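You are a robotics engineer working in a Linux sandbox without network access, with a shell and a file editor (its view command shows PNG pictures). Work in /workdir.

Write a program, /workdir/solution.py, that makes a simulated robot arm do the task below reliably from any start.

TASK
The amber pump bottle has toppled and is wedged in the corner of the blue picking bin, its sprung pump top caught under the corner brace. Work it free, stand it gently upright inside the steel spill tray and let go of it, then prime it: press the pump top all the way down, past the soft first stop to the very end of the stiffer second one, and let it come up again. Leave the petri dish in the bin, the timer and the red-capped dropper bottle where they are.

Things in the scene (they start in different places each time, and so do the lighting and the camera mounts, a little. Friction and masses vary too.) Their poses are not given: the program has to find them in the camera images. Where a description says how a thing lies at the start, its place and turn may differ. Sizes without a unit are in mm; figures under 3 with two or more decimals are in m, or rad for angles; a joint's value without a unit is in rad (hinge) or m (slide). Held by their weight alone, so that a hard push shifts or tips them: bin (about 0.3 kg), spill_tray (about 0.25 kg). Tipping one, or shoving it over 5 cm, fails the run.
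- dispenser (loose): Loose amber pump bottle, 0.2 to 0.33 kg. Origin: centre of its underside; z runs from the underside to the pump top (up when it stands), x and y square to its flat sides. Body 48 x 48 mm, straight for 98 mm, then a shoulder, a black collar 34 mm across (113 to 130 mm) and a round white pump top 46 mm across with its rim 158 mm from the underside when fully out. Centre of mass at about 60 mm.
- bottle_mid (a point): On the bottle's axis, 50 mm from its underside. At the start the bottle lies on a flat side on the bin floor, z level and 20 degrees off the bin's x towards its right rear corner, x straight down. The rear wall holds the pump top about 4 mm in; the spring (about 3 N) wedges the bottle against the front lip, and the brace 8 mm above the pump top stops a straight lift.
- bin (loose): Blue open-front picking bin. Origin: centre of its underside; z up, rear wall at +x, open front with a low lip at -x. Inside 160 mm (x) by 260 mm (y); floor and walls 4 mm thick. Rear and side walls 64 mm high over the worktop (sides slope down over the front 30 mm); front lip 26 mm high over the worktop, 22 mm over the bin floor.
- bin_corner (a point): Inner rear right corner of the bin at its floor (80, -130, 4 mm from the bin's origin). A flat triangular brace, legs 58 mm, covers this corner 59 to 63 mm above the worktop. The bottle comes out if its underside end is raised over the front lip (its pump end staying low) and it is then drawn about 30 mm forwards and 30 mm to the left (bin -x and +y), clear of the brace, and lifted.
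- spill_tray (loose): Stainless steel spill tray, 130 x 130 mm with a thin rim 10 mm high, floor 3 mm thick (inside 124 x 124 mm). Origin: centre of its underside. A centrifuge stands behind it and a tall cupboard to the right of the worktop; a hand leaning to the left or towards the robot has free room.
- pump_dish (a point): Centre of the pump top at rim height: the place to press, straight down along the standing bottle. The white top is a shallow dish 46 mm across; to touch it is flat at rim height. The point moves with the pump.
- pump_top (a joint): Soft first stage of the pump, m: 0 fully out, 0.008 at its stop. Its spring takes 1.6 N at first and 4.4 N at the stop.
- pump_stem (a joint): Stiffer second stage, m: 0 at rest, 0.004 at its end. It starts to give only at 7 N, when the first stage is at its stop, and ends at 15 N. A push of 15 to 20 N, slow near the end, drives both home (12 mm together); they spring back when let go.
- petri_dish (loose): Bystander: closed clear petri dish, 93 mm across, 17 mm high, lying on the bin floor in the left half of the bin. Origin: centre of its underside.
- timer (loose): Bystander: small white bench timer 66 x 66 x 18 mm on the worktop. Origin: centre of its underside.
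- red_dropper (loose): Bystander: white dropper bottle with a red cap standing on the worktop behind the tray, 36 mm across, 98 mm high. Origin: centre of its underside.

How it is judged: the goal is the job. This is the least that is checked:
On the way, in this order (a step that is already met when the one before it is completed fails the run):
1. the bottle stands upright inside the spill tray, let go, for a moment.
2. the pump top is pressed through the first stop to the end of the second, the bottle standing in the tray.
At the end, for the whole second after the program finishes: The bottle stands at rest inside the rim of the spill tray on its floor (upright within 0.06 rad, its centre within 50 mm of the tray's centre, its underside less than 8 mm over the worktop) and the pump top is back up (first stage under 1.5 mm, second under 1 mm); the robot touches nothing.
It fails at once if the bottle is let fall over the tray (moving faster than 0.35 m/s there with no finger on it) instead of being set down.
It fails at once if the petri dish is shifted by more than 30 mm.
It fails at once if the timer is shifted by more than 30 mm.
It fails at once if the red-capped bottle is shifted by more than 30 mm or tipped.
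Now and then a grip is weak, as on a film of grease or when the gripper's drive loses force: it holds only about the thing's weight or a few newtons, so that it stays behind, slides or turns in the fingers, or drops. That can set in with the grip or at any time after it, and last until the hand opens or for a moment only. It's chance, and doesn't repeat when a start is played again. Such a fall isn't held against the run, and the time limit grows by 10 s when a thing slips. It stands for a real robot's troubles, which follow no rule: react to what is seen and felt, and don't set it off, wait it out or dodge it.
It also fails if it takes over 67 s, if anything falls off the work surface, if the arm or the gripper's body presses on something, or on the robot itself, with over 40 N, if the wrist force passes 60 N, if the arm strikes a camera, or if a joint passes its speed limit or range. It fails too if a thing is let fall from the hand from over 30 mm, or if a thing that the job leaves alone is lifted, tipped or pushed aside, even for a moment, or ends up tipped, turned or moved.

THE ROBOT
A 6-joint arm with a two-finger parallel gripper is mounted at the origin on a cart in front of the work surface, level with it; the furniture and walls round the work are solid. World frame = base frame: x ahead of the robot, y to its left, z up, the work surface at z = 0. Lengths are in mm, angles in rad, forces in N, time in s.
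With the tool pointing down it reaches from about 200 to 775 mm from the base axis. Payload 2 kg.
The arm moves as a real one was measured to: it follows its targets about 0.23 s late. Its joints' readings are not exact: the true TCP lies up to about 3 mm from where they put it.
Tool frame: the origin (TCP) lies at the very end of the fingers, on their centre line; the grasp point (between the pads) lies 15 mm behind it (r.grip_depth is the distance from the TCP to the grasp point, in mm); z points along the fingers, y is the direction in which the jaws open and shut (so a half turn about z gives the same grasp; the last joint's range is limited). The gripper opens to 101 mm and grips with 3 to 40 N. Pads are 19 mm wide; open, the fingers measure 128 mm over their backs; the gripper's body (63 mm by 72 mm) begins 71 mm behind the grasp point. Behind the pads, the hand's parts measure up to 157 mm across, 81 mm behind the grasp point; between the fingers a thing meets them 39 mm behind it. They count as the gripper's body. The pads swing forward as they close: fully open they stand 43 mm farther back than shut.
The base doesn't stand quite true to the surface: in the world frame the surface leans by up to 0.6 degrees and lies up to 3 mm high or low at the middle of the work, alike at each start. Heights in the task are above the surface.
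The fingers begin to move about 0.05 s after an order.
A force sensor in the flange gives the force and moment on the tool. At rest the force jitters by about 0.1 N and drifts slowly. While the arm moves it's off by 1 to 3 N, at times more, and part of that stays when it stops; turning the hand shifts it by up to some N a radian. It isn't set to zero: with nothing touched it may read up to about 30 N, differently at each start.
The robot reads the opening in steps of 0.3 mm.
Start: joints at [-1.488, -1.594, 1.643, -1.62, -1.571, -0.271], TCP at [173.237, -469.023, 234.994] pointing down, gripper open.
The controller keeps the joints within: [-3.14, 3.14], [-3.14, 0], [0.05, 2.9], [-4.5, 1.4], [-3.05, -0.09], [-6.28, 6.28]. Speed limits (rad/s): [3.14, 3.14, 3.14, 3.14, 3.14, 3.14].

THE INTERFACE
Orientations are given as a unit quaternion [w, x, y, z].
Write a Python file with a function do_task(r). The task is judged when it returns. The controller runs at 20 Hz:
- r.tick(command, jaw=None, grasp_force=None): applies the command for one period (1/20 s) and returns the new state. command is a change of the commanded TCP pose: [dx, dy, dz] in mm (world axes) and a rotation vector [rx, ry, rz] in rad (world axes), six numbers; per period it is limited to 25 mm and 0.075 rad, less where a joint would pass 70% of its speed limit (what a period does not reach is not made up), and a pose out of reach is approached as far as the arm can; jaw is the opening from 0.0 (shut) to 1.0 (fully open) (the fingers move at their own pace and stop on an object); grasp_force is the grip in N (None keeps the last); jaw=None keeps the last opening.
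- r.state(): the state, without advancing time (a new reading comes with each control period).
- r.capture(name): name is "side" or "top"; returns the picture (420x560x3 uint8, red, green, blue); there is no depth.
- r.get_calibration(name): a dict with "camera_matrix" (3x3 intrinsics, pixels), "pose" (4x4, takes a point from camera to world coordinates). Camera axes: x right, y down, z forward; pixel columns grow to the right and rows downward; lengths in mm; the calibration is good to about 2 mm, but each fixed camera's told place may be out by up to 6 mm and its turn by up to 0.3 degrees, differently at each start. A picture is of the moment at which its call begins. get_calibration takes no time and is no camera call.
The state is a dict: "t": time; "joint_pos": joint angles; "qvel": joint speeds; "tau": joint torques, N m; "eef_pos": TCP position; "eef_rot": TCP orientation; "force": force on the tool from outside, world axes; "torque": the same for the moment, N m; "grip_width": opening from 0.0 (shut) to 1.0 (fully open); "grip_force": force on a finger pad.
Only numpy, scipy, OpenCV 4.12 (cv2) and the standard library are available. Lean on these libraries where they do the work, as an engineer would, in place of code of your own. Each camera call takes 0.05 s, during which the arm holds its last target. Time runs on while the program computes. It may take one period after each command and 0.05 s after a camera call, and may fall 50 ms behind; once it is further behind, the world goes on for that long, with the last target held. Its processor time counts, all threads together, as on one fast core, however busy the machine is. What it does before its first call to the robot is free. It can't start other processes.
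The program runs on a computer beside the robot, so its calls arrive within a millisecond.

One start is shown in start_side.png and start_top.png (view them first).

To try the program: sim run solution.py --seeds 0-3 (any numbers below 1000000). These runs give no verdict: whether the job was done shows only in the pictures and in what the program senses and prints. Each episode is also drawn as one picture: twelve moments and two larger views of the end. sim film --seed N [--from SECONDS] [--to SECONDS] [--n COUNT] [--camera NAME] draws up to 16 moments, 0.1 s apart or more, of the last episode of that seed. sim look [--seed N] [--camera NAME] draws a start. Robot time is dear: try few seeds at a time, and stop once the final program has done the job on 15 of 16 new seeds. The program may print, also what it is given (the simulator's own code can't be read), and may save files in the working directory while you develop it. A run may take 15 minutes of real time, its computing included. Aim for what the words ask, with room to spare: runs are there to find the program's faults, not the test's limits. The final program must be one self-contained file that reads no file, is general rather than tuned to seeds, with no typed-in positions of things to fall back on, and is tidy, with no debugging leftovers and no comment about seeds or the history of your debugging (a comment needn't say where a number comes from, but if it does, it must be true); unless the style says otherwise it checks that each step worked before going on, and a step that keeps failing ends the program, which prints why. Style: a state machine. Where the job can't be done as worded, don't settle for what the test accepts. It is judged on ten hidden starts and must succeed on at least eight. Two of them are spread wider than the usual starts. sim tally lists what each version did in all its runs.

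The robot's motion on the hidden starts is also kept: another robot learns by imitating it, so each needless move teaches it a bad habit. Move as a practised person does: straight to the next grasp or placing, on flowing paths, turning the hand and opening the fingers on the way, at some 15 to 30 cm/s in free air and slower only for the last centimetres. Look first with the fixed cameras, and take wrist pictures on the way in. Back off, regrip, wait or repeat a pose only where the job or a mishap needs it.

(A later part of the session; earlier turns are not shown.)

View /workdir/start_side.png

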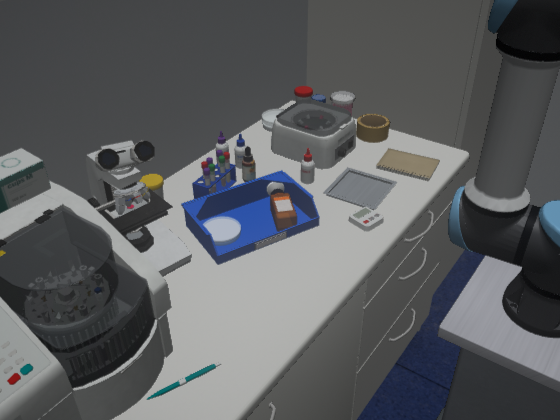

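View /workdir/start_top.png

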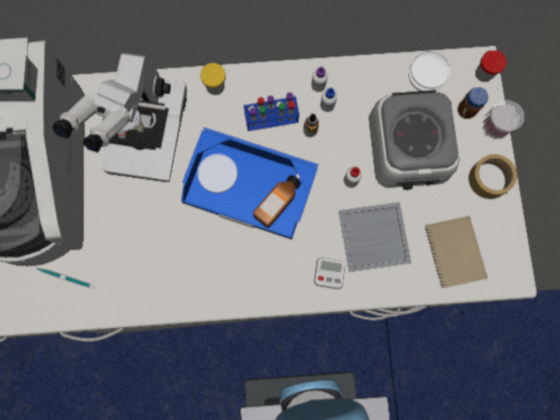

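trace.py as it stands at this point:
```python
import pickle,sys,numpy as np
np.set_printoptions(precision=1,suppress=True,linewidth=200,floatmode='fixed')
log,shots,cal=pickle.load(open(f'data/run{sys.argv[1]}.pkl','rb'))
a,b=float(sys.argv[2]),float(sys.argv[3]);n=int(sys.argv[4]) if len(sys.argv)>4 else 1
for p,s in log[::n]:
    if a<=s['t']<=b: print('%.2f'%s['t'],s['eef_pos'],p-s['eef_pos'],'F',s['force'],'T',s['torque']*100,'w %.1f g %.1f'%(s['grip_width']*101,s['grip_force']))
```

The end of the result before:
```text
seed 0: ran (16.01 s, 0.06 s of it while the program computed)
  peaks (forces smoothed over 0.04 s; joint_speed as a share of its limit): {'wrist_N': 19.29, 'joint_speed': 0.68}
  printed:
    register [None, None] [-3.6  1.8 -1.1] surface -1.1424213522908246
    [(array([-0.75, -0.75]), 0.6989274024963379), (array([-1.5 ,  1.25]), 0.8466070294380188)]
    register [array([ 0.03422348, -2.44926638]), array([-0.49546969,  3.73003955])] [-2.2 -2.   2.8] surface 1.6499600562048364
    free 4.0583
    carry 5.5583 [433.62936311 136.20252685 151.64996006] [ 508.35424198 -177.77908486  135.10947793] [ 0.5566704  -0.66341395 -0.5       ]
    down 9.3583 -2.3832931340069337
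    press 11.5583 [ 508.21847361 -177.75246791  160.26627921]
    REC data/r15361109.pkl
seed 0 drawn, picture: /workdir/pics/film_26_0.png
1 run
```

View /workdir/pics/film_26_0.png

```bash
cd /workdir; python3 trace.py 0 2.3 6.3; echo; python3 trace.py 0 7.6 10; echo;  python3 trace.py 0 11.4 15
```

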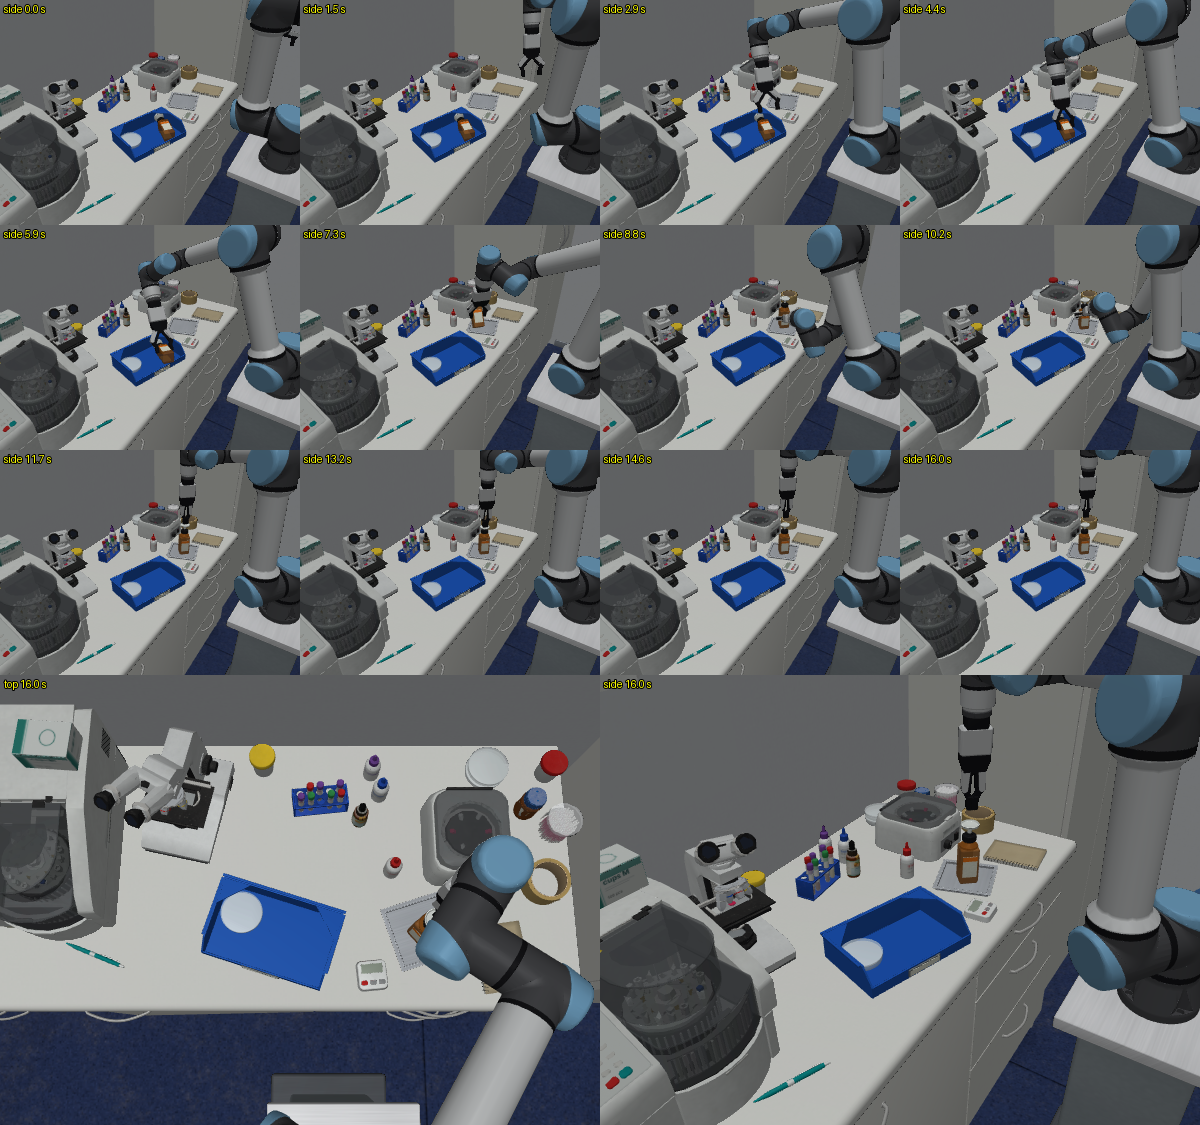

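```text
2.31 [392.3 -25.3 134.7] [20.2 44.3 -9.8] F [-1.8  5.1 -3.2] T [-48.7 -65.0  -1.3] w 64.0 g 0.0
2.36 [397.1 -15.3 132.4] [20.0 43.7 -9.7] F [-2.8  4.8 -4.8] T [-50.6 -62.6   0.2] w 64.0 g 0.0
2.41 [401.9  -5.4 130.2] [19.9 43.3 -9.6] F [-1.8  4.3 -4.5] T [-50.0 -61.9   0.8] w 64.0 g 0.0
2.51 [410.9  13.5 126.0] [20.1 43.4 -9.6] F [-2.7  4.2 -4.8] T [-42.0 -66.3  -3.2] w 64.0 g 0.0
2.61 [419.3  30.8 122.1] [ 21.1  45.1 -10.0] F [-1.9  4.4 -4.4] T [-43.2 -65.3  -4.0] w 64.0 g 0.0
2.66 [423.5  39.4 120.2] [ 20.6  44.2 -10.5] F [-2.9  3.7 -3.8] T [-58.6 -54.9   6.7] w 64.0 g 0.0
2.71 [428.3  49.0 118.0] [ 18.6  40.7 -11.1] F [-2.4  4.7 -4.7] T [-51.6 -62.7   1.7] w 64.0 g 0.0
2.76 [433.1  58.6 115.6] [ 15.8  35.5 -11.9] F [-1.2  5.6 -4.8] T [-46.6 -65.9  -2.8] w 64.0 g 0.0
2.81 [437.3  67.6 113.1] [ 12.8  29.4 -13.0] F [-2.0  4.6 -4.3] T [-44.2 -64.1  -3.1] w 64.0 g 0.0
2.86 [440.9  75.3 110.3] [  9.6  22.8 -14.5] F [-2.3  4.7 -3.6] T [-40.4 -63.8  -3.0] w 64.0 g 0.0
2.91 [443.8  81.8 107.4] [  6.3  16.0 -16.2] F [-1.3  4.3 -3.8] T [-40.7 -67.4  -4.1] w 64.0 g 0.0
2.96 [445.9  86.8 104.0] [  3.9  10.8 -17.9] F [-2.0  5.2 -3.2] T [-39.0 -65.6  -4.4] w 64.0 g 0.0
3.01 [447.4  90.4 100.3] [  2.4   7.1 -19.3] F [-2.9  4.3 -3.7] T [-40.5 -63.3  -2.2] w 64.0 g 0.0
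3.06 [448.3  92.8  96.2] [  1.5   4.7 -20.7] F [-1.1  4.9 -3.6] T [-42.9 -68.3  -3.7] w 64.0 g 0.0
3.11 [448.9  94.5  91.8] [  0.9   3.1 -21.7] F [-1.4  5.5 -3.9] T [-44.2 -63.7  -2.4] w 64.0 g 0.0
3.16 [449.3  95.5  87.1] [  0.5   2.0 -22.4] F [-2.5  4.3 -4.5] T [-47.4 -62.3  -0.4] w 64.0 g 0.0
3.21 [449.5  96.2  82.2] [  0.2   1.3 -22.9] F [-2.5  4.1 -4.0] T [-45.9 -61.5  -0.9] w 64.0 g 0.0
3.26 [449.7  96.6  77.1] [  0.1   0.9 -23.2] F [-1.8  5.0 -3.4] T [-47.6 -63.0  -0.3] w 64.0 g 0.0
3.31 [449.8  96.9  71.9] [ -0.0   0.6 -23.5] F [-1.9  4.0 -4.4] T [-49.4 -61.6   2.5] w 64.0 g 0.0
3.36 [449.8  97.1  66.7] [ -0.1   0.4 -23.6] F [-2.8  3.6 -4.1] T [-49.8 -59.8   2.8] w 64.0 g 0.0
3.41 [449.9  97.2  61.3] [ -0.1   0.3 -22.8] F [-3.3  4.3 -3.8] T [-47.8 -61.7   2.2] w 64.0 g 0.0
3.46 [449.9  97.3  56.0] [ -0.2   0.2 -21.1] F [-2.6  5.2 -3.1] T [-46.5 -61.4   1.6] w 64.0 g 0.0
3.51 [449.9  97.4  50.9] [ -0.2   0.1 -18.7] F [-2.0  5.1 -4.6] T [-48.7 -63.5   1.1] w 64.0 g 0.0
3.56 [449.9  97.4  46.2] [ -0.1   0.1 -15.8] F [-2.2  3.8 -4.4] T [-51.3 -64.1   0.1] w 64.0 g 0.0
3.61 [449.8  97.5  42.1] [ -0.1   0.1 -12.6] F [-2.6  4.4 -5.4] T [-52.6 -64.7   1.2] w 64.0 g 0.0
3.66 [449.8  97.5  38.6] [-0.0  0.0 -9.0] F [-2.3  4.0 -4.7] T [-51.4 -66.0   1.1] w 64.0 g 0.0
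3.71 [449.7  97.5  35.8] [ 0.0  0.0 -6.3] F [-2.3  4.2 -4.5] T [-49.8 -65.3   0.9] w 64.0 g 0.0
3.76 [449.8  97.5  33.8] [-0.0  0.0 -4.3] F [-2.2  4.6 -4.2] T [-49.0 -64.9   1.1] w 64.0 g 0.0
3.81 [449.7  97.5  32.3] [ 0.0  0.0 -2.8] F [-2.4  4.1 -4.6] T [-50.7 -64.6   1.0] w 64.0 g 0.0
3.86 [449.7  97.5  31.4] [ 0.0  0.0 -1.9] F [-2.4  4.0 -3.7] T [-49.6 -65.0   1.5] w 64.0 g 0.0
3.91 [449.7  97.5  30.7] [ 0.0  0.0 -1.2] F [-2.1  4.6 -4.2] T [-50.8 -62.9   0.6] w 64.0 g 0.0
3.96 [449.7  97.5  30.3] [ 0.0 -0.0 -0.8] F [-2.5  4.4 -3.9] T [-49.2 -62.3   2.1] w 58.9 g 0.0
4.01 [449.7  97.5  30.0] [ 0.0 -0.0 -0.5] F [-2.5  5.0 -4.0] T [-49.5 -61.8   1.7] w 52.6 g 0.0
4.06 [449.9  97.6  30.0] [-0.1 -0.0 -0.4] F [-3.6  0.5 19.7] T [ 78.0 236.9  48.3] w 47.2 g 33.3
4.11 [450.0  97.5  30.1] [-0.2  0.0 -0.4] F [-2.9  3.5  7.2] T [25.3 76.3 16.1] w 47.2 g 38.5
4.16 [450.0  97.5  30.1] [-0.2 -0.0  0.1] F [-3.1  3.0  6.9] T [24.4 78.3 16.9] w 47.2 g 38.5
4.21 [449.9  97.5  30.2] [-0.1 -0.0  0.8] F [-3.3  3.4  5.0] T [ 8.2 58.9 17.8] w 47.2 g 38.4
4.26 [449.9  97.5  30.2] [ 0.0 -0.1  1.8] F [-2.4  4.0 -0.0] T [-24.4 -15.6   3.8] w 47.2 g 38.0
4.31 [449.9  97.5  30.4] [ 0.2 -0.2  2.9] F [-1.9  4.8 -6.5] T [ -72.5 -109.8  -11.1] w 47.2 g 39.2
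4.36 [449.9  97.4  30.7] [ 0.3 -0.2  4.0] F [-2.1  4.4 -7.2] T [ -89.6 -123.8   -4.4] w 47.2 g 39.2
4.41 [449.9  97.4  31.4] [ 0.3 -0.3  4.9] F [-2.1  4.6 -6.9] T [ -94.9 -130.8   -4.3] w 47.2 g 39.2
4.46 [450.0  97.3  32.2] [ 0.4 -0.3  5.5] F [-1.3  4.1 -6.6] T [ -98.2 -132.8   -5.8] w 47.2 g 39.2
4.51 [450.1  97.2  33.3] [ 0.4 -0.3  5.9] F [-1.6  3.7 -6.6] T [-101.3 -134.2   -4.0] w 47.2 g 39.3
4.56 [450.2  97.1  34.5] [ 0.5 -0.3  6.2] F [-1.3  4.6 -7.1] T [-103.6 -135.7   -4.5] w 47.2 g 39.3
4.61 [450.3  97.0  35.7] [ 0.5 -0.3  6.4] F [-2.2  4.3 -6.7] T [-104.8 -134.5   -3.9] w 47.2 g 39.4
4.66 [450.4  96.9  37.1] [ 0.5 -0.4  6.6] F [-1.9  3.7 -7.1] T [-108.6 -138.2   -4.5] w 47.2 g 39.4
4.71 [450.5  96.8  38.5] [ 0.5 -0.4  6.7] F [-1.8  3.8 -6.5] T [-108.5 -141.3   -5.9] w 47.2 g 39.4
4.76 [450.6  96.7  39.9] [ 0.5 -0.4  6.7] F [-1.6  3.6 -7.7] T [-114.2 -144.9   -6.8] w 47.2 g 39.5
4.81 [450.7  96.6  41.3] [ 0.5 -0.4  6.8] F [-2.1  3.6 -7.4] T [-113.8 -144.9   -5.4] w 47.2 g 39.5
4.86 [450.8  96.5  42.8] [ 0.6 -0.4  6.8] F [-1.7  3.5 -7.7] T [-119.6 -146.8   -5.6] w 47.2 g 39.6
4.91 [450.9  96.5  44.2] [ 0.6 -0.4  6.9] F [-1.4  4.1 -7.2] T [-107.7 -139.5   -3.8] w 47.2 g 39.6
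4.96 [450.8  96.5  45.8] [ 0.5 -0.0  6.6] F [-1.5  4.3 -5.9] T [-101.7 -130.0   -5.8] w 47.2 g 39.9
5.01 [451.1  96.3  47.2] [-0.1  1.1  6.3] F [-1.6  3.7 -5.6] T [ -97.1 -120.5   -1.5] w 47.2 g 39.9
5.06 [451.1  96.4  48.7] [-0.9  2.6  5.7] F [-1.3  3.4 -5.5] T [-100.4 -122.8   -0.4] w 47.2 g 39.9
5.11 [451.1  96.7  50.0] [-1.7  4.4  5.1] F [-2.3  3.4 -5.1] T [-102.2 -123.3    0.9] w 47.2 g 39.9
5.16 [450.9  97.3  51.2] [-2.6  6.3  4.4] F [-2.6  3.0 -5.5] T [-104.8 -126.2    1.8] w 47.2 g 39.9
5.21 [450.5  98.3  52.3] [-3.6  8.4  3.7] F [-1.7  2.9 -4.9] T [-107.6 -127.0    1.4] w 47.2 g 39.9
5.26 [449.9  99.8  53.2] [-4.4 10.0  3.1] F [-1.2  2.7 -4.4] T [-109.2 -130.1    0.8] w 47.2 g 39.9
5.31 [449.1 101.7  54.0] [-5.0 11.3  2.7] F [-0.7  3.2 -5.7] T [-108.9 -132.7   -1.5] w 47.2 g 39.9
5.36 [448.1 103.9  54.6] [-5.4 12.1  2.4] F [-1.4  3.7 -4.1] T [-106.6 -132.4   -1.0] w 47.2 g 39.9
5.41 [446.9 106.5  55.2] [-5.7 12.7  2.1] F [-1.5  3.9 -4.8] T [-107.1 -132.3   -1.2] w 47.2 g 39.9
5.46 [445.7 109.2  55.7] [-5.8 13.0  2.0] F [-1.8  2.9 -4.4] T [-107.8 -131.6   -1.1] w 47.2 g 39.9
5.51 [444.5 112.1  56.2] [-6.0 13.3  1.9] F [-1.4  3.0 -4.5] T [-108.2 -135.7   -1.6] w 47.2 g 39.9
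5.56 [443.2 115.0  56.6] [-6.0 13.4  1.8] F [-1.2  3.6 -4.0] T [-108.2 -133.9   -2.2] w 47.2 g 39.9
5.61 [441.8 118.0  57.0] [-5.9 13.0  3.1] F [-1.4  4.0 -4.0] T [-108.5 -133.4   -1.3] w 47.2 g 39.9
5.66 [440.5 121.0  57.4] [-5.4 12.1  5.7] F [-0.8  3.5 -4.5] T [-112.2 -136.9   -3.3] w 47.2 g 39.9
5.71 [439.1 123.9  58.1] [-4.8 10.7  9.3] F [-0.5  2.7 -4.7] T [-112.5 -139.9   -2.7] w 47.2 g 39.9
5.76 [437.9 126.6  59.4] [-4.1  9.1 13.7] F [-1.1  3.5 -5.1] T [-112.5 -141.4   -3.9] w 47.2 g 39.9
5.81 [436.8 128.9  61.6] [-3.2  7.3 18.6] F [-1.0  4.4 -5.5] T [-112.4 -140.8   -3.7] w 47.2 g 39.9
5.86 [435.9 130.9  64.7] [-2.3  5.3 23.9] F [-0.7  3.7 -5.4] T [-112.2 -142.9   -4.0] w 47.2 g 39.9
5.91 [435.3 132.4  69.0] [-1.6  3.8 28.0] F [-1.1  3.3 -5.4] T [-109.3 -139.3   -2.6] w 47.2 g 39.9
5.96 [434.8 133.6  74.3] [-1.2  2.6 31.1] F [-1.0  3.8 -5.3] T [-107.3 -133.3   -1.8] w 47.2 g 39.9
6.01 [434.5 134.4  80.6] [-0.9  1.8 33.2] F [-1.3  4.8 -5.6] T [-100.5 -130.0   -2.5] w 47.2 g 39.9
6.06 [434.3 134.9  87.6] [-0.7  1.3 34.7] F [-0.9  4.4 -5.8] T [ -95.7 -122.4   -2.6] w 47.2 g 39.8
6.11 [434.2 135.3  95.0] [-0.6  0.9 35.6] F [-1.6  4.4 -5.4] T [ -90.7 -117.0   -0.9] w 47.2 g 39.8
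6.16 [434.1 135.6 102.8] [-0.1 -1.2 34.8] F [-2.4  4.6 -5.8] T [ -85.7 -111.7   -2.2] w 47.2 g 39.8
6.21 [434.1 135.6 110.6] [ 0.8 -4.8 32.3] F [-2.4  3.8 -5.9] T [ -78.8 -104.7   -1.7] w 47.2 g 39.8
6.26 [434.2 135.2 118.3] [ 2.0 -9.8 28.6] F [-2.8  4.3 -6.2] T [-68.4 -98.1  -2.8] w 47.2 g 39.8

7.61 [ 497.8 -112.2  135.4] [  4.2 -38.7   0.7] F [  0.2   3.2 -18.1] T [157.2 146.5   7.8] w 47.2 g 39.9
7.66 [ 500.1 -121.6  135.0] [  3.7 -37.0  -0.4] F [  0.5   2.7 -17.9] T [164.6 150.3   5.4] w 47.2 g 39.9
7.71 [ 502.2 -130.5  134.6] [  3.3 -35.2  -2.3] F [  0.7   3.4 -18.3] T [169.9 158.1   7.5] w 47.2 g 39.9
7.76 [ 504.1 -139.1  133.9] [  2.9 -33.3  -5.4] F [  1.2   3.0 -17.4] T [173.2 159.2   7.6] w 47.2 g 39.9
7.81 [ 506.0 -147.2  132.8] [  2.4 -30.6 -11.0] F [  2.2   2.3 -18.5] T [176.6 164.2   6.1] w 47.2 g 39.9
7.86 [ 507.7 -154.9  131.0] [  0.7 -22.9 -14.4] F [  2.7   1.7 -16.9] T [175.3 162.8   7.5] w 47.2 g 39.9
7.91 [ 508.9 -161.6  128.1] [ -0.6 -16.1 -16.8] F [  2.3   2.3 -18.1] T [181.4 171.4   5.1] w 47.2 g 39.9
7.96 [ 509.4 -166.8  124.3] [ -1.1 -11.0 -18.3] F [  1.6   0.9 -18.8] T [186.6 178.4   1.1] w 47.2 g 39.9
8.01 [ 509.5 -170.5  120.2] [ -1.2  -7.3 -19.5] F [  1.9   0.8 -18.9] T [192.8 181.7   3.3] w 47.2 g 39.9
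8.06 [ 509.4 -173.0  115.8] [ -1.1  -4.8 -20.4] F [  2.8   1.4 -19.4] T [194.8 179.8   4.9] w 47.2 g 39.9
8.11 [ 509.3 -174.7  111.3] [ -0.9  -3.1 -21.1] F [  2.6   1.1 -18.6] T [195.2 181.5   5.4] w 47.2 g 39.9
8.16 [ 509.1 -175.8  106.5] [ -0.8  -2.0 -21.6] F [  2.2   0.8 -19.0] T [198.4 181.9   5.5] w 47.2 g 39.9
8.21 [ 509.0 -176.5  101.7] [ -0.7  -1.3 -22.0] F [  1.4   1.3 -17.9] T [197.5 181.6   6.6] w 47.2 g 39.9
8.26 [ 508.9 -177.0   96.7] [ -0.6  -0.8 -22.3] F [  3.2   0.8 -18.7] T [200.4 181.8   6.5] w 47.2 g 39.9
8.31 [ 508.8 -177.3   91.6] [ -0.5  -0.5 -21.8] F [  2.0   0.9 -18.4] T [198.4 180.8   7.1] w 47.2 g 39.9
8.36 [ 508.8 -177.5   86.5] [ -0.5  -0.3 -20.4] F [  2.5  -0.2 -18.8] T [201.1 183.3   6.4] w 47.2 g 39.9
8.41 [ 508.7 -177.6   81.5] [ -0.4  -0.2 -18.4] F [  2.2   1.0 -18.8] T [203.9 185.1   6.9] w 47.2 g 39.9
8.46 [ 508.7 -177.7   76.8] [ -0.3  -0.1 -15.8] F [  2.6   1.2 -18.8] T [203.1 185.7   8.7] w 47.2 g 39.9
8.51 [ 508.6 -177.7   72.6] [ -0.2  -0.1 -13.0] F [  2.8   2.3 -19.3] T [205.7 186.2  11.2] w 47.2 g 39.9
8.56 [ 508.5 -177.7   69.0] [ -0.2  -0.1 -10.0] F [  2.5   1.3 -18.8] T [204.6 186.1   8.9] w 47.2 g 39.9
8.61 [ 508.4 -177.7   66.0] [-0.1 -0.1 -7.6] F [  2.4   0.3 -19.8] T [206.4 188.4   6.2] w 47.2 g 39.9
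8.66 [ 508.4 -177.7   63.6] [-0.0 -0.1 -5.8] F [  2.2   0.4 -19.6] T [203.8 187.4   7.0] w 47.2 g 39.9
8.71 [ 508.3 -177.7   61.8] [ 0.0 -0.1 -4.6] F [  2.6   0.7 -18.7] T [204.6 185.1   8.3] w 47.2 g 39.9
8.76 [ 508.3 -177.7   60.4] [ 0.0 -0.1 -3.8] F [  3.3   1.4 -19.1] T [202.2 185.5   9.0] w 47.2 g 39.9
8.81 [ 508.3 -177.7   59.3] [ 0.1 -0.1 -3.3] F [  2.8   1.1 -19.0] T [201.5 184.6   9.6] w 47.2 g 39.9
8.86 [ 508.3 -177.7   58.3] [ 0.1 -0.1 -2.9] F [  2.6   1.2 -19.1] T [202.1 182.2   9.5] w 47.2 g 39.9
8.91 [ 508.3 -177.7   57.6] [ 0.1 -0.1 -2.8] F [  2.6   0.8 -18.7] T [200.4 184.4   8.0] w 47.2 g 39.9
8.96 [ 508.3 -177.7   56.8] [ 0.1 -0.1 -2.6] F [  2.5   0.6 -18.7] T [200.5 182.4   7.2] w 47.2 g 39.9
9.01 [ 508.3 -177.7   56.1] [ 0.1 -0.1 -2.5] F [  2.2   0.8 -18.5] T [200.9 184.6   7.1] w 47.2 g 39.9
9.06 [ 508.3 -177.7   55.4] [ 0.1 -0.1 -2.4] F [  1.8   0.7 -18.9] T [199.2 185.2   5.3] w 47.2 g 39.9
9.11 [ 508.3 -177.7   54.8] [ 0.1 -0.1 -2.4] F [  1.9   0.5 -18.9] T [199.8 184.4   6.8] w 47.2 g 39.9
9.16 [ 508.3 -177.7   54.1] [ 0.1 -0.1 -2.3] F [  2.6   1.1 -18.7] T [200.4 183.4   7.2] w 47.2 g 39.9
9.21 [ 508.3 -177.7   53.5] [ 0.1 -0.1 -2.3] F [  2.0   0.5 -18.8] T [200.4 183.6   6.9] w 47.2 g 39.9
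9.26 [ 508.3 -177.7   52.9] [ 0.1 -0.1 -2.3] F [  1.8   1.2 -16.7] T [162.6 154.7   6.6] w 47.2 g 40.1
9.31 [ 508.4 -177.8   52.8] [-0.0  0.0 -2.8] F [  1.7   1.3 -11.4] T [57.9 82.5  3.1] w 47.2 g 40.4
9.36 [ 508.5 -177.9   52.7] [-0.1  0.1  0.1] F [ 1.4  2.7 -7.4] T [-26.5  23.8  -0.5] w 47.2 g 40.6
9.41 [ 508.6 -178.1   52.7] [-0.2  0.2  0.1] F [ 1.0  2.5 -6.1] T [-51.2  10.6  -3.4] w 47.2 g 40.7
9.46 [ 508.5 -177.9   52.1] [-0.1  0.0  0.8] F [  2.3   1.2 -16.5] T [153.7 142.5   8.1] w 52.2 g 0.0
9.51 [ 508.4 -177.8   52.0] [-0.0 -0.0  0.8] F [  2.7   1.2 -16.7] T [147.5 138.2   6.7] w 58.6 g 0.0
9.56 [ 508.4 -177.8   52.2] [ 0.0 -0.0  0.6] F [  2.7   1.3 -16.2] T [146.6 139.1   7.1] w 64.9 g 0.0
9.61 [ 508.4 -177.8   52.4] [-0.0 -0.0  0.4] F [  2.7   0.7 -16.3] T [144.3 137.3   5.2] w 69.7 g 0.0
9.66 [ 508.4 -177.8   52.5] [-0.0 -0.0  0.3] F [  2.6   0.3 -16.4] T [145.2 136.5   6.3] w 70.0 g 0.0
9.71 [ 508.4 -177.8   52.6] [-0.0 -0.0  0.2] F [  2.6   0.7 -16.6] T [144.3 138.1   6.3] w 70.0 g 0.0
9.76 [ 508.4 -177.8   52.7] [-0.5  0.6  1.6] F [  2.5   0.3 -16.4] T [144.9 136.0   6.6] w 70.0 g 0.0
9.81 [ 508.3 -177.8   52.7] [-1.6  1.9  4.7] F [  2.5   0.3 -16.5] T [146.9 137.2   5.9] w 70.0 g 0.0
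9.86 [ 508.1 -177.6   53.1] [-3.0  3.6  8.9] F [  2.0   0.8 -16.9] T [150.9 140.2   6.0] w 70.0 g 0.0
9.91 [ 507.8 -177.1   54.0] [-4.6  5.5 13.5] F [  2.2   0.9 -16.9] T [150.1 141.7   6.6] w 70.0 g 0.0
9.96 [ 507.3 -176.3   55.9] [-6.1  7.0 17.1] F [  1.9   0.5 -17.5] T [150.5 143.5   4.2] w 70.0 g 0.0

11.41 [ 508.0 -177.4  172.1] [ 0.3 -0.4 -6.5] F [-0.8  4.9 -9.3] T [17.2 10.5  5.0] w -0.0 g 0.0
11.46 [ 508.0 -177.5  170.5] [ 0.2 -0.2 -5.2] F [-0.3  5.0 -9.2] T [15.5  9.8  5.9] w -0.0 g 0.0
11.51 [ 508.1 -177.6  169.1] [ 0.1 -0.2 -3.8] F [-1.0  5.5 -9.6] T [14.8 11.4  6.3] w -0.0 g 0.0
11.56 [ 508.1 -177.6  167.9] [ 0.1 -0.1 -2.6] F [-1.2  5.5 -8.6] T [17.8 10.2  6.1] w -0.0 g 0.0
11.61 [ 508.1 -177.7  167.0] [ 0.1 -0.1 -2.7] F [-1.4  5.5 -8.7] T [16.5 10.9  6.4] w -0.0 g 0.0
11.66 [ 508.2 -177.7  166.4] [ 0.0 -0.0 -3.1] F [-1.0  5.4 -8.2] T [16.4  9.0  5.0] w -0.0 g 0.0
11.71 [ 508.2 -177.7  165.8] [ 0.0 -0.0 -3.3] F [-0.9  5.5 -8.3] T [15.0  9.9  6.1] w -0.0 g 0.0
11.76 [ 508.2 -177.7  165.1] [ 0.0 -0.0 -3.6] F [-1.0  5.2 -8.3] T [14.6  9.2  4.6] w -0.0 g 0.0
11.81 [ 508.2 -177.7  164.3] [ 0.0 -0.0 -3.8] F [-0.8  5.4 -8.7] T [15.3 10.1  4.6] w -0.0 g 0.0
11.86 [ 508.2 -177.8  163.5] [-0.0  0.0 -3.9] F [-0.9  5.5 -8.5] T [14.5  9.6  3.7] w -0.0 g 0.0
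11.91 [ 508.2 -177.8  162.6] [-0.0  0.0 -4.0] F [-0.4  5.3 -8.4] T [15.5  8.8  5.4] w -0.0 g 0.0
11.96 [ 508.2 -177.8  161.8] [-0.0 -0.0 -4.1] F [ 0.0  5.5 -9.0] T [16.1  8.8  5.4] w -0.0 g 0.0
12.01 [ 508.2 -177.8  160.9] [-0.0  0.0 -4.2] F [-0.7  4.8 -9.4] T [12.6 10.3  3.6] w -0.0 g 0.0
12.06 [ 508.3 -177.8  160.0] [-0.0  0.0 -4.3] F [-1.0  5.9 -7.4] T [27.4 23.8  6.0] w 0.0 g 0.9
12.11 [ 508.3 -177.8  159.1] [-0.1  0.0 -4.3] F [-1.1  5.6 -6.5] T [29.9 25.7  5.5] w 0.0 g 1.0
12.16 [ 508.3 -177.8  158.2] [-0.1  0.0 -4.1] F [-1.4  6.2 -6.6] T [30.7 27.0  5.6] w 0.0 g 1.2
12.21 [ 508.3 -177.8  157.3] [-0.1  0.0 -4.0] F [-1.8  5.8 -5.9] T [32.5 29.3  4.6] w 0.0 g 1.3
12.26 [ 508.3 -177.8  156.4] [-0.1  0.0 -3.9] F [-1.8  6.5 -5.8] T [35.8 34.2  5.2] w 0.0 g 1.5
12.31 [ 508.3 -177.8  155.6] [-0.1  0.0 -3.8] F [-2.1  6.4 -5.3] T [39.0 34.4  4.6] w 0.0 g 1.6
12.36 [ 508.3 -177.8  154.7] [-0.1  0.0 -3.7] F [-1.8  6.5 -5.2] T [39.2 37.4  5.7] w 0.0 g 1.8
12.41 [ 508.3 -177.8  154.0] [-0.1  0.0 -3.6] F [-2.7  6.4 -5.0] T [40.2 40.1  6.7] w 0.0 g 1.9
12.46 [ 508.3 -177.8  153.2] [-0.1  0.0 -3.5] F [-2.4  6.5 -4.7] T [39.8 40.3  5.9] w 0.0 g 2.0
12.51 [ 508.3 -177.8  152.5] [-0.1  0.0 -3.4] F [-1.8  7.0 -1.7] T [50.9 51.8  5.1] w 0.0 g 3.5
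12.56 [ 508.4 -177.9  152.0] [-0.2  0.1 -3.3] F [-2.4  6.9 -0.5] T [54.1 62.9  6.2] w 0.0 g 4.1
12.61 [ 508.5 -177.9  151.4] [-0.2  0.1 -3.0] F [-2.4  6.9  0.7] T [57.0 68.0  5.7] w 0.0 g 4.6
12.66 [ 508.5 -177.9  150.8] [-0.3  0.2 -2.7] F [-2.2  7.0  2.0] T [60.7 74.7  6.0] w 0.0 g 5.1
12.71 [ 508.5 -177.9  150.4] [-0.3  0.2 -2.4] F [-2.7  6.9  2.6] T [64.4 79.5  4.8] w 0.0 g 5.6
12.76 [ 508.5 -177.9  150.0] [-0.3  0.2 -2.2] F [-3.0  7.1  3.5] T [67.3 85.8  5.8] w 0.0 g 5.9
12.81 [ 508.6 -178.0  149.7] [-0.4  0.2 -2.0] F [-2.5  7.9  3.8] T [68.6 88.6  5.7] w 0.0 g 6.2
12.86 [ 508.6 -178.0  149.5] [-0.4  0.2 -1.9] F [-3.0  7.1  4.1] T [69.5 91.7  4.3] w 0.0 g 6.5
12.91 [ 508.6 -178.0  149.3] [-0.4  0.2 -1.8] F [-3.1  6.9  4.7] T [70.3 95.8  5.6] w 0.0 g 6.7
12.96 [ 508.6 -178.0  149.1] [-0.4  0.2 -1.8] F [-2.9  6.9  5.4] T [71.6 97.8  5.3] w 0.0 g 6.8
13.01 [ 508.6 -178.0  148.9] [-0.4  0.2 -1.8] F [-2.8  6.7  5.6] T [72.6 97.8  5.7] w 0.0 g 7.0
13.06 [ 508.6 -178.0  148.7] [-0.4  0.3 -1.8] F [-3.0  6.9  5.6] T [ 75.2 100.6   4.2] w 0.0 g 7.2
13.11 [ 508.7 -178.0  148.6] [-0.4  0.3 -1.8] F [-3.1  7.2  5.9] T [ 74.3 102.4   5.7] w 0.0 g 7.3
13.16 [ 508.7 -178.0  148.5] [-0.4  0.3 -1.8] F [-3.5  7.1  7.8] T [ 79.6 110.5   6.3] w 0.0 g 8.2
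13.21 [ 508.7 -178.1  148.4] [-0.5  0.3 -1.9] F [-3.6  7.2  9.3] T [ 83.2 120.6   8.0] w 0.0 g 8.9
13.26 [ 508.8 -178.1  148.4] [-0.1  0.0  0.0] F [-3.9  7.2 10.6] T [ 86.4 129.2   6.8] w 0.0 g 9.6
13.31 [ 508.8 -178.1  148.4] [-0.1  0.1 -0.0] F [-4.0  7.1  9.6] T [ 83.0 128.7   5.3] w 0.0 g 9.2
13.36 [ 508.8 -178.2  148.6] [-0.1  0.1 -0.1] F [-3.9  7.0  6.1] T [ 73.0 110.4   4.5] w 0.0 g 7.4
13.41 [ 508.9 -178.2  148.7] [-0.2  0.1 -0.3] F [-4.0  6.7  5.8] T [ 73.8 111.1   5.6] w 0.0 g 7.2
13.46 [ 508.9 -178.2  148.9] [-0.2  0.2 -0.5] F [-4.2  7.1  5.4] T [ 71.0 111.5   5.6] w 0.0 g 7.0
13.51 [ 509.0 -178.2  149.1] [-0.3  0.2 -0.7] F [-4.1  7.1  5.3] T [ 68.7 111.7   6.0] w 0.0 g 6.9
13.56 [ 509.0 -178.3  149.2] [-0.3  0.2 -0.1] F [-4.2  6.8  5.1] T [ 68.5 109.7   6.1] w 0.0 g 6.8
13.61 [ 509.0 -178.3  149.3] [-0.3  0.2  1.1] F [-3.9  7.1  4.9] T [ 66.8 110.4   7.1] w 0.0 g 6.7
13.66 [ 509.0 -178.3  149.5] [-0.3  0.2  2.9] F [-3.7  6.5  4.1] T [ 64.1 107.7   4.8] w 0.0 g 6.5
13.71 [ 509.0 -178.3  150.0] [-0.3  0.2  5.0] F [-3.7  6.4  3.1] T [ 60.4 100.5   4.1] w 0.0 g 6.0
13.76 [ 508.9 -178.2  150.9] [-0.3  0.2  7.5] F [-3.0  6.5  1.0] T [56.2 88.8  6.4] w 0.0 g 5.2
13.81 [ 508.9 -178.2  152.2] [-0.3  0.2 10.2] F [-3.3  6.2 -1.0] T [48.2 75.5  4.3] w 0.0 g 4.0
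13.86 [ 508.8 -178.1  153.9] [-0.2  0.2 12.5] F [-2.7  6.0 -5.2] T [35.3 49.4  6.0] w 0.0 g 1.9
13.91 [ 508.7 -178.1  156.2] [-0.2  0.1 14.2] F [-2.4  5.8 -5.8] T [31.4 44.7  6.5] w 0.0 g 1.5
13.96 [ 508.6 -178.0  159.0] [-0.2  0.1 15.3] F [-3.4  5.8 -6.2] T [28.0 37.8  6.4] w 0.0 g 1.0
14.01 [ 508.6 -178.0  162.2] [-0.2  0.1 16.1] F [-1.1  5.6 -8.9] T [16.4 10.2  5.5] w 0.0 g 0.0
14.06 [ 508.6 -178.0  165.6] [-0.2  0.1 16.7] F [-1.4  6.4 -9.0] T [16.5 12.3  6.7] w -0.0 g 0.0
14.11 [ 508.6 -178.0  169.3] [-0.2  0.1 17.0] F [-1.2  5.6 -8.6] T [16.1 11.4  4.7] w -0.0 g 0.0
14.16 [ 508.6 -178.0  173.0] [-0.2  0.2 17.3] F [-1.0  5.8 -8.9] T [15.9 12.0  5.9] w -0.0 g 0.0
14.21 [ 508.5 -178.0  176.9] [-0.3  0.2 16.7] F [-0.9  5.5 -8.9] T [15.7 12.1  4.7] w -0.0 g 0.0
14.26 [ 508.5 -177.9  180.8] [-0.3  0.2 15.5] F [-1.3  5.4 -9.4] T [16.6 11.8  5.1] w -0.0 g 0.0
14.31 [ 508.5 -177.9  184.5] [-0.3  0.2 13.8] F [-1.2  5.7 -8.7] T [15.6 11.1  4.1] w -0.0 g 0.0
14.36 [ 508.5 -177.9  188.0] [-0.2  0.2 11.6] F [-1.0  5.3 -9.1] T [15.5 10.4  4.8] w -0.0 g 0.0
14.41 [ 508.4 -177.9  191.0] [-0.2  0.1  9.2] F [-0.6  5.0 -8.7] T [14.2 10.6  5.5] w -0.0 g 0.0
14.46 [ 508.4 -177.9  193.6] [-0.2  0.1  6.6] F [-0.9  4.9 -9.1] T [13.7 10.4  4.7] w -0.0 g 0.0
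14.51 [ 508.4 -177.9  195.7] [-0.2  0.1  4.6] F [-1.0  5.6 -8.0] T [15.1 11.5  4.8] w -0.0 g 0.0
14.56 [ 508.4 -177.8  197.2] [-0.1  0.1  3.1] F [-1.3  4.9 -8.8] T [12.8 12.8  4.4] w -0.0 g 0.0
14.61 [ 508.3 -177.8  198.2] [-0.1  0.1  2.1] F [-1.1  4.9 -9.0] T [12.4 11.9  5.7] w -0.0 g 0.0
```

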